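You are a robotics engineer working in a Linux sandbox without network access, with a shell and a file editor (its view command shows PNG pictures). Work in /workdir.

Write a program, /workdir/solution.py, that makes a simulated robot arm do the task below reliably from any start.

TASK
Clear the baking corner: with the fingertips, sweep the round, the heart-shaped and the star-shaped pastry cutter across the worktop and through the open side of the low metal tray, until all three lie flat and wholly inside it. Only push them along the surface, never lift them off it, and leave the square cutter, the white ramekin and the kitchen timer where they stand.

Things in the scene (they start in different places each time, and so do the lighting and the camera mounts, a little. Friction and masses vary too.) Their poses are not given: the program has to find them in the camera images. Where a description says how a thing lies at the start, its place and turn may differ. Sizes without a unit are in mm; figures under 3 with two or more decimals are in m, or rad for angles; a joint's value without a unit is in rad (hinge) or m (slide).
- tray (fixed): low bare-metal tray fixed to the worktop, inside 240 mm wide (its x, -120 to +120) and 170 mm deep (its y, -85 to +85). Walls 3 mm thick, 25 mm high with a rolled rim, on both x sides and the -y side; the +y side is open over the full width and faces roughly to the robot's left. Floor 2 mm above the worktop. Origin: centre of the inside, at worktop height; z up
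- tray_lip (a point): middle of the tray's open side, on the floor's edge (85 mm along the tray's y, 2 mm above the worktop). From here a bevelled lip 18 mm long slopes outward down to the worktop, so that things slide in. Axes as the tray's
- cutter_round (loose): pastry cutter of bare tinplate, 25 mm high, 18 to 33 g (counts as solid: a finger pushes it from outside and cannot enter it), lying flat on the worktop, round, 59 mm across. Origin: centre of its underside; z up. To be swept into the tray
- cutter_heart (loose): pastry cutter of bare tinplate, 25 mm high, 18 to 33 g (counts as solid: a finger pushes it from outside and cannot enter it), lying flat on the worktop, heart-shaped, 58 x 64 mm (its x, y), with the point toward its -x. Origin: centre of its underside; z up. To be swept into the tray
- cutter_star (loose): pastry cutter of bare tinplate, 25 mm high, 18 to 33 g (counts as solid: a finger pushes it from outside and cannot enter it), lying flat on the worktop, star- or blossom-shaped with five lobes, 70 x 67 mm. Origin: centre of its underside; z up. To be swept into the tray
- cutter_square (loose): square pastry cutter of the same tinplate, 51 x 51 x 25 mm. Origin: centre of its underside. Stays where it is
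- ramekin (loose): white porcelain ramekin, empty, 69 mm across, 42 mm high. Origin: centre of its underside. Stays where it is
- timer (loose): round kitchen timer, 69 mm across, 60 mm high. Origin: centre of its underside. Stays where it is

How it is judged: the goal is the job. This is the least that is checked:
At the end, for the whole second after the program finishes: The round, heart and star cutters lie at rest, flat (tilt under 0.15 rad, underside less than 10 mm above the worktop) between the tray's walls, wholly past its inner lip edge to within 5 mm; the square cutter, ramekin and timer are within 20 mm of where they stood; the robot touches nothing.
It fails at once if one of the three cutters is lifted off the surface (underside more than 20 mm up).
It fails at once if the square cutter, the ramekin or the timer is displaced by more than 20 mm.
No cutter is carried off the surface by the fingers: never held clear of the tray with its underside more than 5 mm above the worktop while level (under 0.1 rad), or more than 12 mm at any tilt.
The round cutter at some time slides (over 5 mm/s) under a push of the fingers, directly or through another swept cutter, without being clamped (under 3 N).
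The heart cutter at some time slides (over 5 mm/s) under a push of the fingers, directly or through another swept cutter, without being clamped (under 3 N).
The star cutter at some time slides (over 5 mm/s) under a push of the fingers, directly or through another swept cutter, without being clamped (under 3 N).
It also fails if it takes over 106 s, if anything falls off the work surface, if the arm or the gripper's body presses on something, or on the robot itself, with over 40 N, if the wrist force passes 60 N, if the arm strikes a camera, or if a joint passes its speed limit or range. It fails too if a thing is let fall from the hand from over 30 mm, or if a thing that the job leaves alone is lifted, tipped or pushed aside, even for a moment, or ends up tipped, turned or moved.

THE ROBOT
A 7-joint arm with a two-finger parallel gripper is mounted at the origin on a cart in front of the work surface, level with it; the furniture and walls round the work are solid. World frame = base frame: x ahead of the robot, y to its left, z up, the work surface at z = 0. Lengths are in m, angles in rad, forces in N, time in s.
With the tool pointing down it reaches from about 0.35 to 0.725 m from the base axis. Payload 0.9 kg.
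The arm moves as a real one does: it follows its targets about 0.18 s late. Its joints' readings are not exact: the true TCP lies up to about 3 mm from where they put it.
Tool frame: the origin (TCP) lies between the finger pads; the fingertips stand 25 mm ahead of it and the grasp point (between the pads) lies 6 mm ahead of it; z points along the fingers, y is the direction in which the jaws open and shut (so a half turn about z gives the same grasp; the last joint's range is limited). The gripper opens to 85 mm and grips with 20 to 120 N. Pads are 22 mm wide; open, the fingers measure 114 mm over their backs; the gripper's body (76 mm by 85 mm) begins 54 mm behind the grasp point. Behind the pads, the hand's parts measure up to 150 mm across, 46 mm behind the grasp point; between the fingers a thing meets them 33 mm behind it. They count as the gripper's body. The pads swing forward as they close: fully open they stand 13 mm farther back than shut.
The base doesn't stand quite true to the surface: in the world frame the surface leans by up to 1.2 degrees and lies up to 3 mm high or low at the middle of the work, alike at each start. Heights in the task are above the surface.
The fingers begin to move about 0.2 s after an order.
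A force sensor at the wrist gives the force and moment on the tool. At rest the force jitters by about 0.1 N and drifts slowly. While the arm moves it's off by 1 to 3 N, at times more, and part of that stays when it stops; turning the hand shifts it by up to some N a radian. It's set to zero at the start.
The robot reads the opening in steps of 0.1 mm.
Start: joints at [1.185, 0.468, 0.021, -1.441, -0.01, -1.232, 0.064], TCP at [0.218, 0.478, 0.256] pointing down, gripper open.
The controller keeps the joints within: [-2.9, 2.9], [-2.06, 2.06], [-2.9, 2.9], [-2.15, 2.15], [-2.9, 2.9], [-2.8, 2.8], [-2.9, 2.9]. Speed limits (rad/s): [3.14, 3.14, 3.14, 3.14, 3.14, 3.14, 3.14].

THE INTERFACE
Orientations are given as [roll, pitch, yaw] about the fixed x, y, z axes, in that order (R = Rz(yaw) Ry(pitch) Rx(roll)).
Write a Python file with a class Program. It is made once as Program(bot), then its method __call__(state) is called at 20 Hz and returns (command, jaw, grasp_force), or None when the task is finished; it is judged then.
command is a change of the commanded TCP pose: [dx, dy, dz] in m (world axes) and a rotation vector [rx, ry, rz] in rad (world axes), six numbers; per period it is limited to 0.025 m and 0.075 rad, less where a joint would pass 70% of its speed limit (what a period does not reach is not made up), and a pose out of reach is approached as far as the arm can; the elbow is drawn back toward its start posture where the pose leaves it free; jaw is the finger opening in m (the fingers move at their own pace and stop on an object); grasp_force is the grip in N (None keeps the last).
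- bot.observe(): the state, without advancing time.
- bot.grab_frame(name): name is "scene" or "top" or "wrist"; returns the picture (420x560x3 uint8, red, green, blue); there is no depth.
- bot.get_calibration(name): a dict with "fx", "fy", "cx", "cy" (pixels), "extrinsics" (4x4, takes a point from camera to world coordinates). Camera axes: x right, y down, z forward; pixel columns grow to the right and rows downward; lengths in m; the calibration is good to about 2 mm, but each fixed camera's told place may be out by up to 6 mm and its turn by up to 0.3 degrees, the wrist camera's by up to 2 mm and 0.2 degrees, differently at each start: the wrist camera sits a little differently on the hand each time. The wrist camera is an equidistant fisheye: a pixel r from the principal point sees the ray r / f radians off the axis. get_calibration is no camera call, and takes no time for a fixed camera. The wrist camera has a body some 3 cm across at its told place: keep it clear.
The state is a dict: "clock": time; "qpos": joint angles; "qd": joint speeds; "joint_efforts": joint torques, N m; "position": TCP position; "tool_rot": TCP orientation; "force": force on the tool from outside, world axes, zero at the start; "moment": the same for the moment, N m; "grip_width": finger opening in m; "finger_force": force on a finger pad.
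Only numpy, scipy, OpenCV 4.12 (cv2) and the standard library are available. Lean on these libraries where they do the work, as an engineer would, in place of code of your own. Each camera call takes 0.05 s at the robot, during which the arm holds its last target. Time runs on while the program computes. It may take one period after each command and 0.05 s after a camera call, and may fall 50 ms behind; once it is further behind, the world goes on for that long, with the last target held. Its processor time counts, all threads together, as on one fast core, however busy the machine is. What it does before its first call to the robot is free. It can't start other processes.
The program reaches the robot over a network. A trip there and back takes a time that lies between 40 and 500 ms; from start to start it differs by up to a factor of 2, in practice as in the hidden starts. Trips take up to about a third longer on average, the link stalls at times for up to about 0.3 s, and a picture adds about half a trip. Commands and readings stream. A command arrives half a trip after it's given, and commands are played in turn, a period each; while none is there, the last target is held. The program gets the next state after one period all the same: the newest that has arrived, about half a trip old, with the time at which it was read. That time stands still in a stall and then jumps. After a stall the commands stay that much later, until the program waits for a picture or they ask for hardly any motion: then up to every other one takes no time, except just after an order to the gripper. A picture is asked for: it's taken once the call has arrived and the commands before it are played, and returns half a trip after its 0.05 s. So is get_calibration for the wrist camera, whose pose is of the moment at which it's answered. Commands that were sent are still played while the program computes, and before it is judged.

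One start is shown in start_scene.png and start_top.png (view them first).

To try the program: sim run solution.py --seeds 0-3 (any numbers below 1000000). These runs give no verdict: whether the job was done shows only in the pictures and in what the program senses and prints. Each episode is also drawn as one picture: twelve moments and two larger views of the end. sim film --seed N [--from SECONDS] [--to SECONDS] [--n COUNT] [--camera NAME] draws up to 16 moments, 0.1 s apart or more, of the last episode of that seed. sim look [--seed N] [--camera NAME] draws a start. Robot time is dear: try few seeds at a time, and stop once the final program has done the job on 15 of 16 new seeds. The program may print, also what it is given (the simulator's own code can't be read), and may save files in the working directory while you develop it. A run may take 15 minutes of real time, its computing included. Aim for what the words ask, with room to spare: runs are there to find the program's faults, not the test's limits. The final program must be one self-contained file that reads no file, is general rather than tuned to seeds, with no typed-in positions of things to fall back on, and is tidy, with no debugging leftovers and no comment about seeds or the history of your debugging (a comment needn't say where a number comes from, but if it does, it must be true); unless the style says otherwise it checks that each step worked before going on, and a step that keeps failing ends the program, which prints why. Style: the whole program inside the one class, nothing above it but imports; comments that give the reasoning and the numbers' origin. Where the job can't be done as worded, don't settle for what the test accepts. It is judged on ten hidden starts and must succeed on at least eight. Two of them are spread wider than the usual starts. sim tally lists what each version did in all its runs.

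View /workdir/start_scene.png

View /workdir/start_top.png

```bash
cd /workdir; ls -la; sim --help; sim run --help; sim look --help; sim film --help; nproc; python3 -c "import matplotlib; print('mpl')"
```

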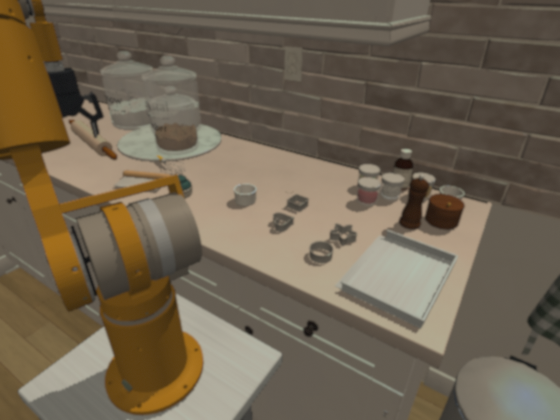

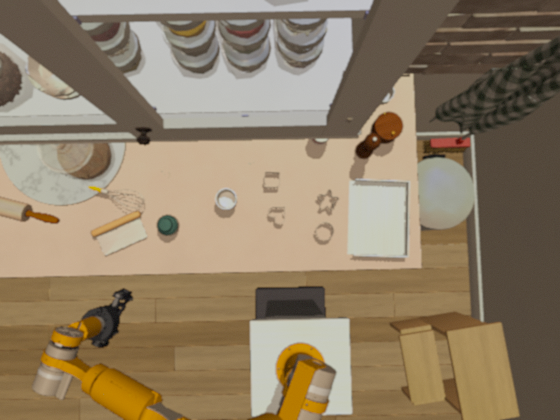

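```text
total 560
drwxr-xr-x  3 agent agent   4096 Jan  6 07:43 .
drwxr-xr-x 23 root  root    4096 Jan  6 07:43 ..
drwxr-xr-x  2 agent agent   4096 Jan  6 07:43 pics
-rw-r--r--  1 agent agent 247652 Jan  1  1970 start_scene.png
-rw-r--r--  1 agent agent 310231 Jan  1  1970 start_top.png
usage: sim [-h] {run,look,film,tally} ...

positional arguments:
  {run,look,film,tally}

options:
  -h, --help            show this help message and exit
usage: sim run [-h] [--seeds SEEDS] [--film] program

positional arguments:
  program

options:
  -h, --help     show this help message and exit
  --seeds SEEDS
  --film
usage: sim look [-h] [--seed SEED] [--camera CAMERA]

options:
  -h, --help       show this help message and exit
  --seed SEED
  --camera CAMERA
usage: sim film [-h] [--seed SEED] [--from START] [--to STOP] [--n N]
                [--camera CAMERA]

options:
  -h, --help       show this help message and exit
  --seed SEED
  --from START
  --to STOP
  --n N
  --camera CAMERA
4
Traceback (most recent call last):
  File "<string>", line 1, in <module>
    import matplotlib; print('mpl')
    ^^^^^^^^^^^^^^^^^
ModuleNotFoundError: No module named 'matplotlib'
```

```bash
cd /workdir; mkdir -p d; cat > p0.py <<'E'
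import numpy as np, cv2, pickle, time
class Program:
    def __init__(s,bot):
        s.bot=bot; s.n=0
    def __call__(s,st):
        np.set_printoptions(precision=4,suppress=True)
        print(st)
        out={}
        for c in ('scene','top','wrist'):
            out[c]=(s.bot.grab_frame(c),s.bot.get_calibration(c)); print(c,out[c][1], s.bot.observe()['clock'])
        pickle.dump(out,open('/workdir/d/s%d.pkl'%int(time.time()*1000),'wb'))
        return None
E
sim run p0.py --seeds 0; ls d pics; for s in 1 2 3; do sim look --seed $s --camera top; done; sim look --seed 1; ls pics
```

```text
seed 0: ran (2.67 s)
  peaks (forces smoothed over 0.04 s; joint_speed as a share of its limit): {'wrist_N': 0.02, 'joint_speed': 0.0}
  printed:
    {'clock': 0.0, 'qpos': array([ 1.1854,  0.469 ,  0.0205, -1.4421, -0.0097, -1.232 ,  0.0644]), 'qd': array([-0.001 , -0.0004, -0.0007, -0.0002,  0.0005,  0.0017,  0.0003]), 'joint_efforts': array([  0.3593, -21.3514,  -0.7137,   8.2394,  -0.4498,   0.0016,
             0.0265]), 'position': array([0.2176, 0.4774, 0.2557]), 'tool_rot': array([-3.1415,  0.0015,  1.143 ]), 'force': array([0., 0., 0.]), 'moment': array([-0.0038, -0.0025, -0.0058]), 'finger_force': 0.0, 'grip_width': 0.08541}
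    scene {'fx': 370.40275294774307, 'fy': 370.40275294774307, 'cx': 277.01327194838234, 'cy': 207.96567795719216, 'extrinsics': array([[ 0.5292, -0.4629,  0.7111, -0.2087],
           [-0.8484, -0.28  ,  0.4492, -0.3933],
           [-0.0088, -0.841 , -0.541 ,  0.5616],
           [ 0.    ,  0.    ,  0.    ,  1.    ]])} 0.275
    top {'fx': 424.01633539328003, 'fy': 424.01633539328003, 'cx': 276.66314504385645, 'cy': 215.52548174796257, 'extrinsics': array([[ 0.0026, -0.9961,  0.0878,  0.3919],
           [-0.9999, -0.0038, -0.0144,  0.0933],
           [ 0.0147, -0.0878, -0.996 ,  1.3483],
           [ 0.    ,  0.    ,  0.    ,  1.    ]])} 0.65
    wrist {'fx': 325.19226210127806, 'fy': 325.19226210127806, 'cx': 281.87955643129885, 'cy': 202.33491965582, 'extrinsics': array([[ 0.9103, -0.3979, -0.1142,  0.2675],
           [-0.414 , -0.8752, -0.2502,  0.5311],
           [-0.0004,  0.2751, -0.9614,  0.3732],
           [ 0.    ,  0.    ,  0.    ,  1.    ]])} 1.2583
1 run
d:
s1799221505069.pkl

pics:
picture: /workdir/pics/look_1.png
picture: /workdir/pics/look_2.png
picture: /workdir/pics/look_3.png
picture: /workdir/pics/look_4.png
look_1.png
look_2.png
look_3.png
look_4.png
```

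```bash
cd /workdir; python3 -c "
import pickle,cv2,glob,numpy as np
o=pickle.load(open(glob.glob('d/*.pkl')[0],'rb'))
cv2.imwrite('d/a.png',np.hstack([o[c][0][...,::-1] for c in o]))
ims=[cv2.imread('pics/look_%d.png'%i) for i in (1,2,3,4)];print([i.shape for i in ims])
t=[o['top'][0][...,::-1]]+ims[:3]
t=[cv2.resize(i[110:300,130:450],None,fx=3,fy=3,interpolation=cv2.INTER_CUBIC) for i in t]
cv2.imwrite('d/b.png',np.vstack([np.hstack(t[:2]),np.hstack(t[2:])]))
"
```

View /workdir/d/a.png

View /workdir/d/b.png

```text
[(420, 560, 3), (420, 560, 3), (420, 560, 3), (420, 560, 3)]
```

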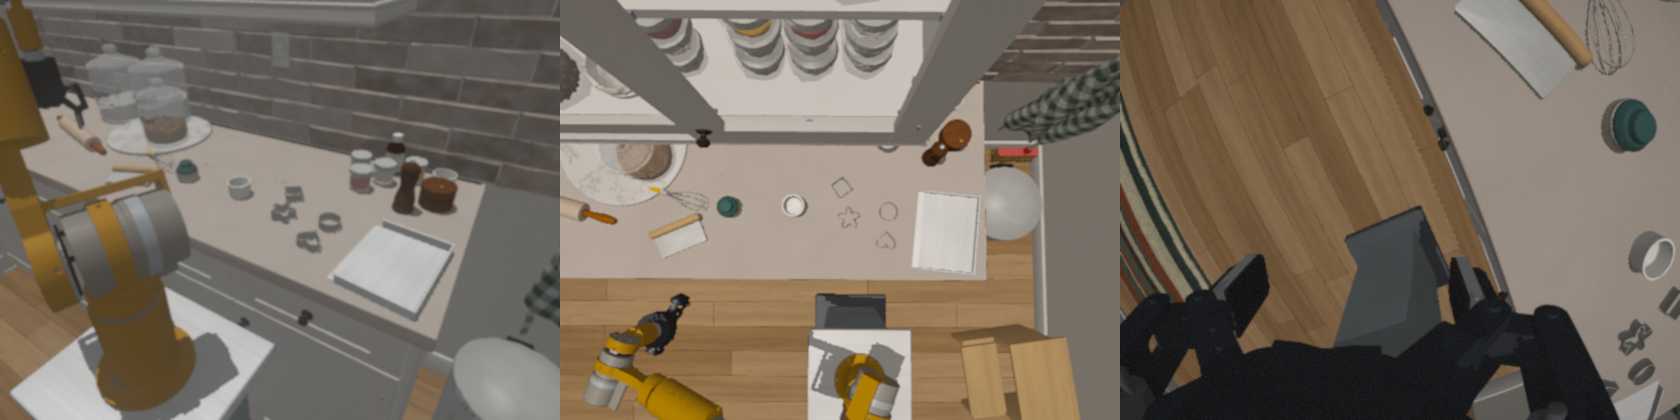

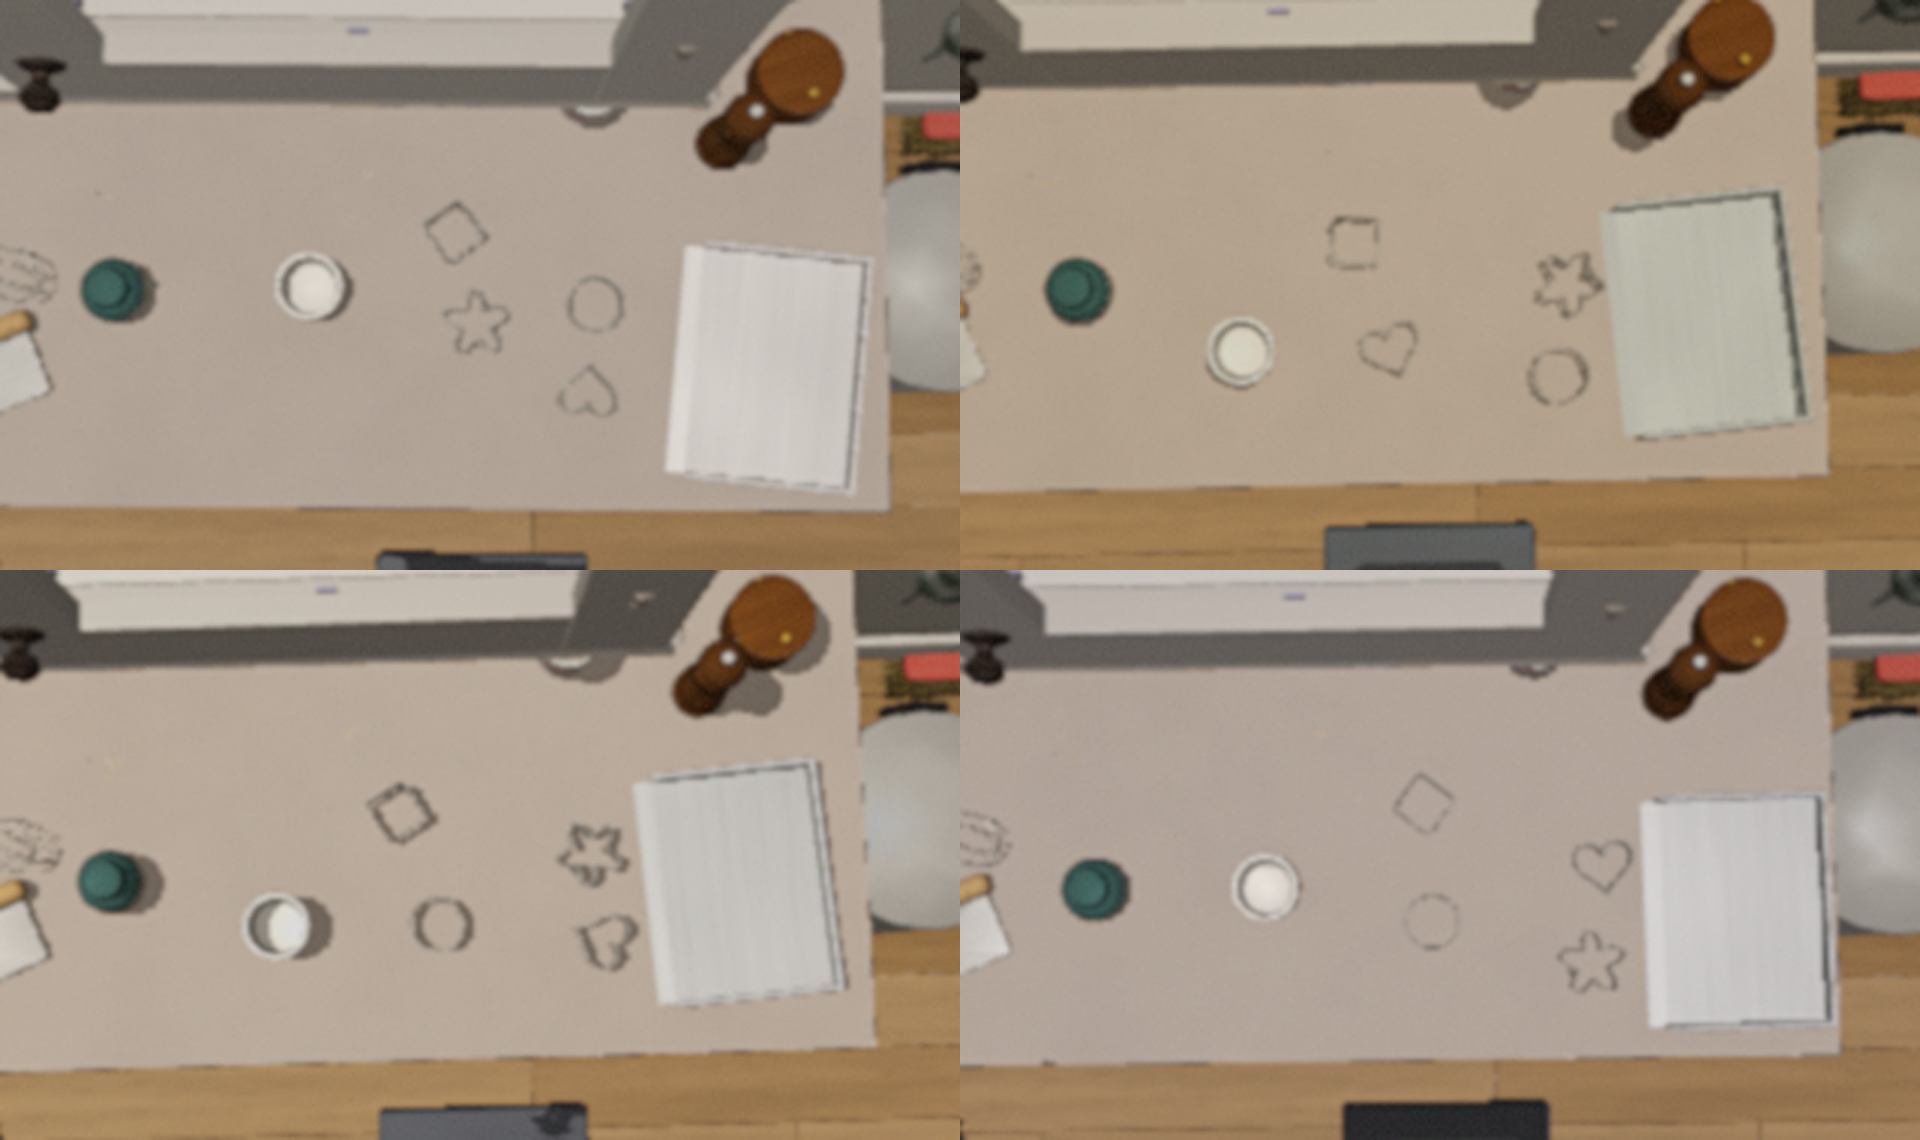

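```bash
cd /workdir; for s in $(seq 4 27); do f=$(sim look --seed $s --camera top | awk '{print $2}'); cp $f d/top_$s.png; done; python3 -c "
import pickle,cv2,glob,numpy as np
t=[cv2.resize(cv2.imread('d/top_%d.png'%i)[120:290,140:440],None,fx=1.6,fy=1.6,interpolation=cv2.INTER_CUBIC) for i in range(4,28)]
cv2.imwrite('d/b.png',np.vstack([np.hstack(t[i:i+4]) for i in range(0,24,4)]))
o=pickle.load(open(glob.glob('d/*.pkl')[0],'rb'))
cv2.imwrite('d/a.png',np.vstack([cv2.resize(o[c][0][:240,:,::-1],None,fx=3,fy=3,interpolation=cv2.INTER_CUBIC) for c in ('scene','top')]))
"
```

View /workdir/d/b.png

View /workdir/d/a.png

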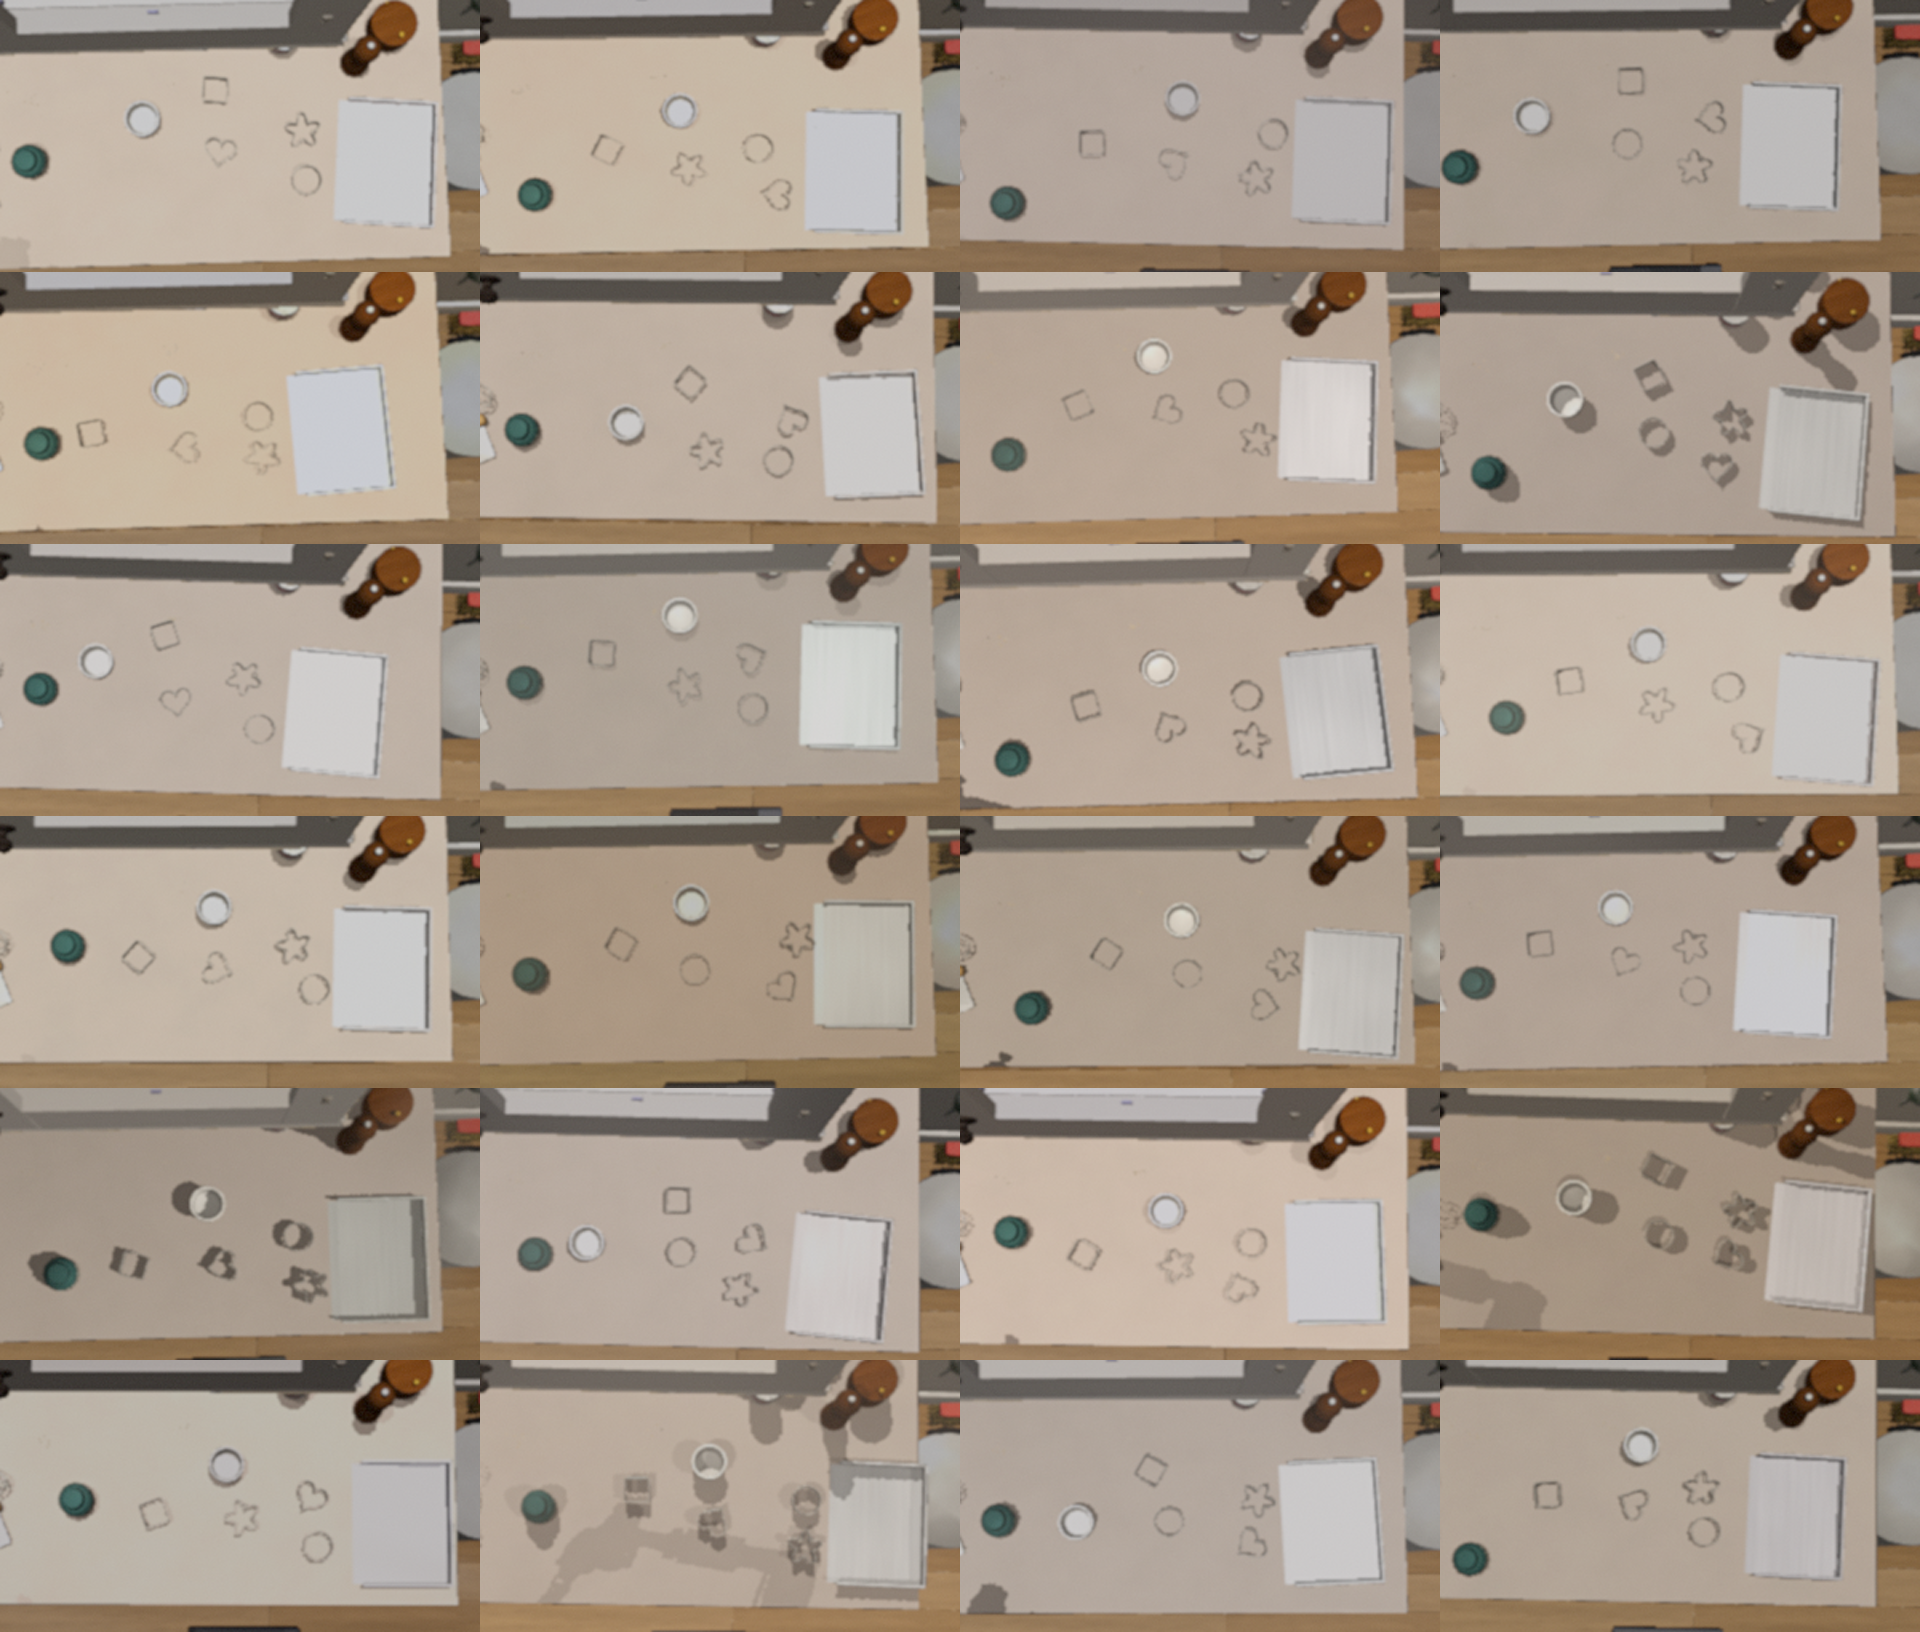

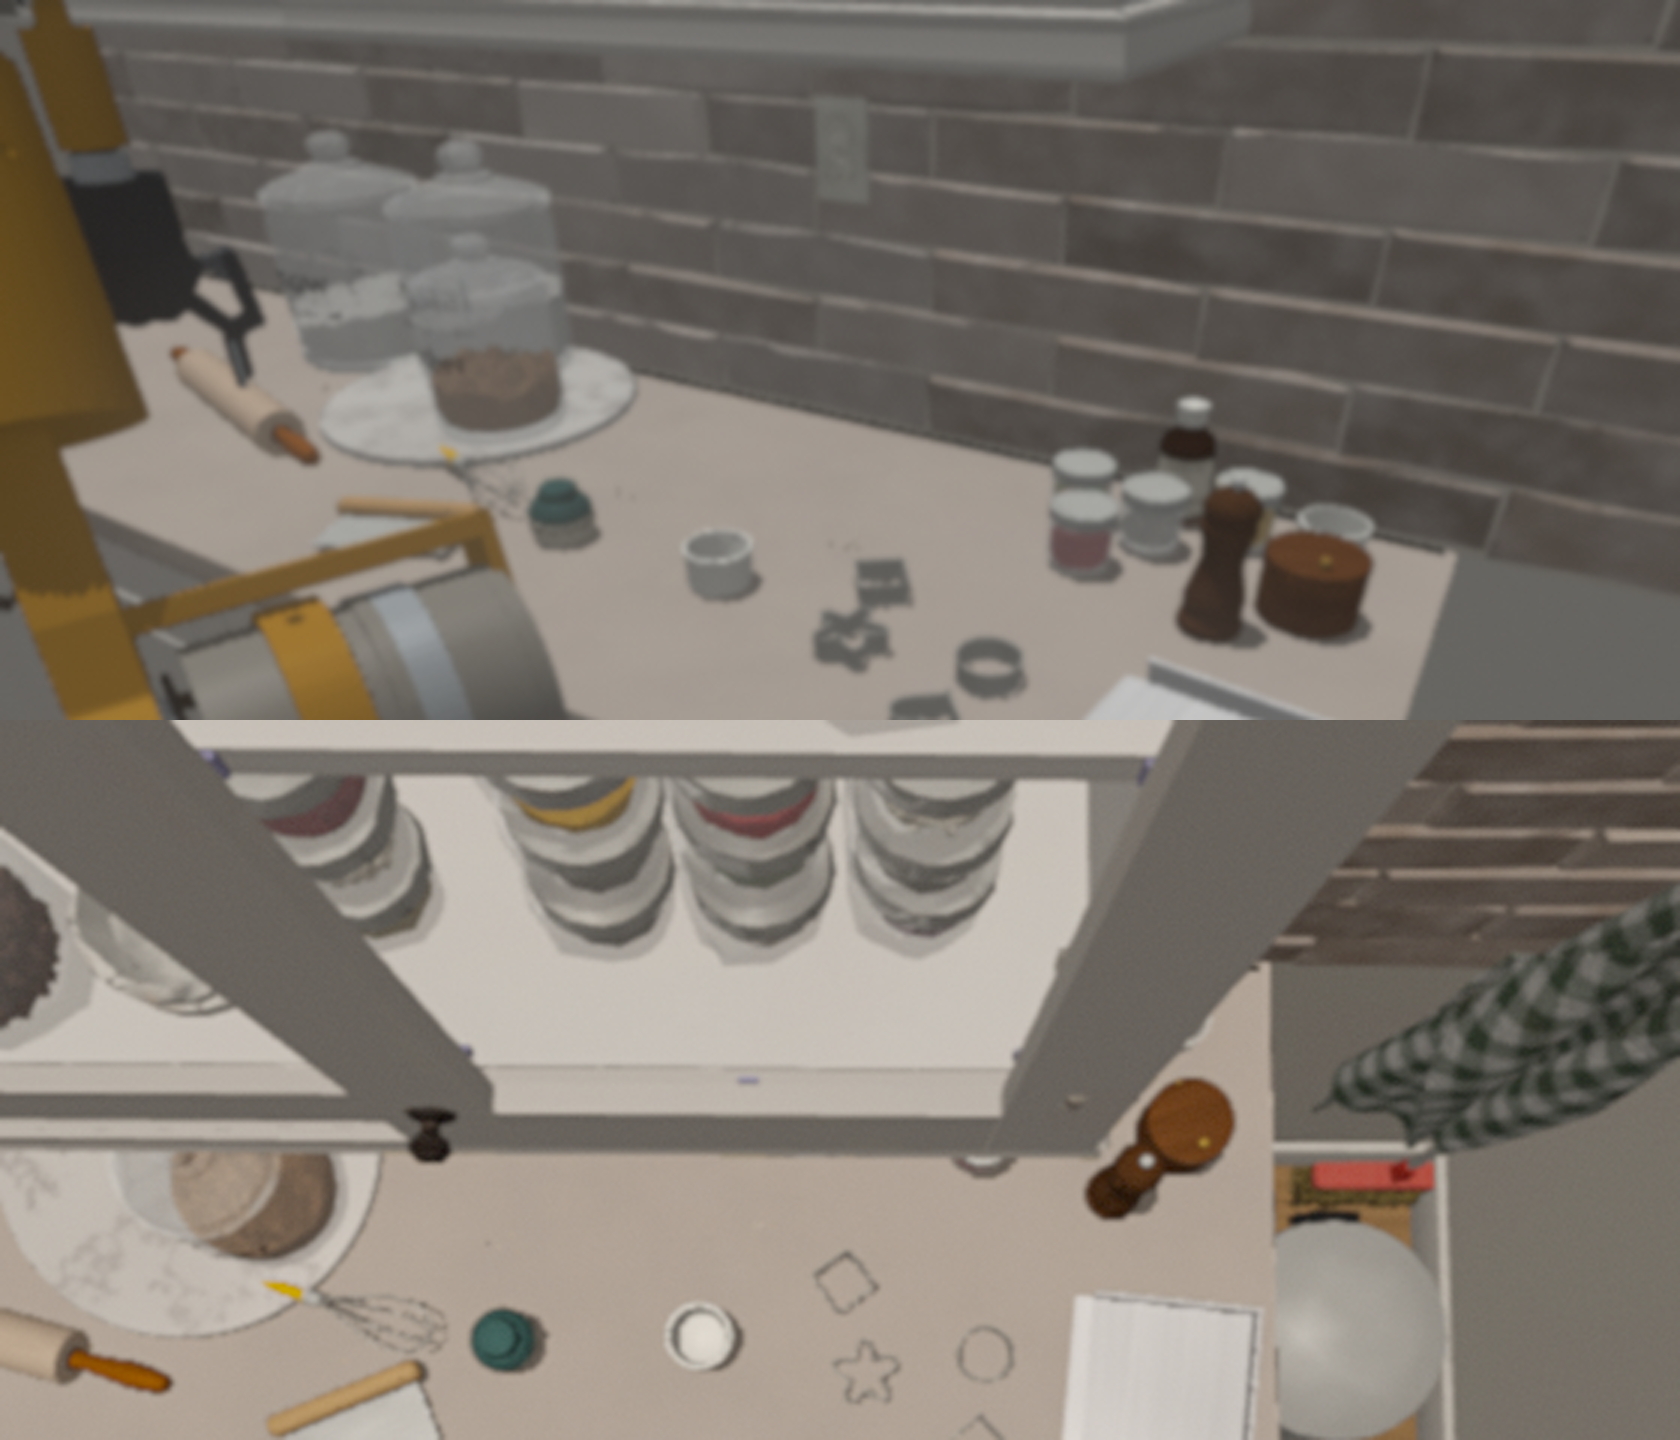

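```bash
cd /workdir; python3 -c "
import pickle,cv2,glob,numpy as np
o=pickle.load(open(glob.glob('d/*.pkl')[0],'rb'))
def ray(c,u,v):
    k=o[c][1];E=k['extrinsics'];d=E[:3,:3]@[(u-k['cx'])/k['fx'],(v-k['cy'])/k['fy'],1];return E[:3,3],d/np.linalg.norm(d)
def tri(a,b):
    (p,d),(q,e)=ray('scene',*a),ray('top',*b);t=np.linalg.lstsq(np.c_[d,-e],q-p,rcond=None)[0];print(p+t[0]*d,q+t[1]*e)
tri((375,25),(367,145));tri((412,163),(382,147)); tri((484,184),(423,81))
for uv in [(352,265),(358,193),(420,197),(413,274),(300,278),(329,211),(326,241),(289,218),(282,187),(234,205),(168,206)]:
    p,d=ray('top',*uv);print(uv,(p-d*p[2]/d[2]).round(3))
"
```

```text
[ 0.62250171 -0.11381527  0.46319048] [ 0.62183509 -0.11203869  0.46260546]
[ 0.69870141 -0.22888417  0.14383219] [ 0.69891314 -0.22949763  0.14405063]
[ 0.95265666 -0.40094692  0.01109718] [ 0.9532372  -0.40368539  0.01235993]
(352, 265) [ 0.354 -0.165  0.   ]
(358, 193) [ 0.584 -0.188  0.   ]
(420, 197) [ 0.572 -0.388  0.   ]
(413, 274) [ 0.326 -0.359  0.   ]
(300, 278) [ 0.313 -0.     0.   ]
(329, 211) [ 0.526 -0.094  0.   ]
(326, 241) [ 0.43  -0.083  0.   ]
(289, 218) [0.503 0.034 0.   ]
(282, 187) [0.603 0.057 0.   ]
(234, 205) [ 0.544  0.21  -0.   ]
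(168, 206) [0.54 0.42 0.  ]
```

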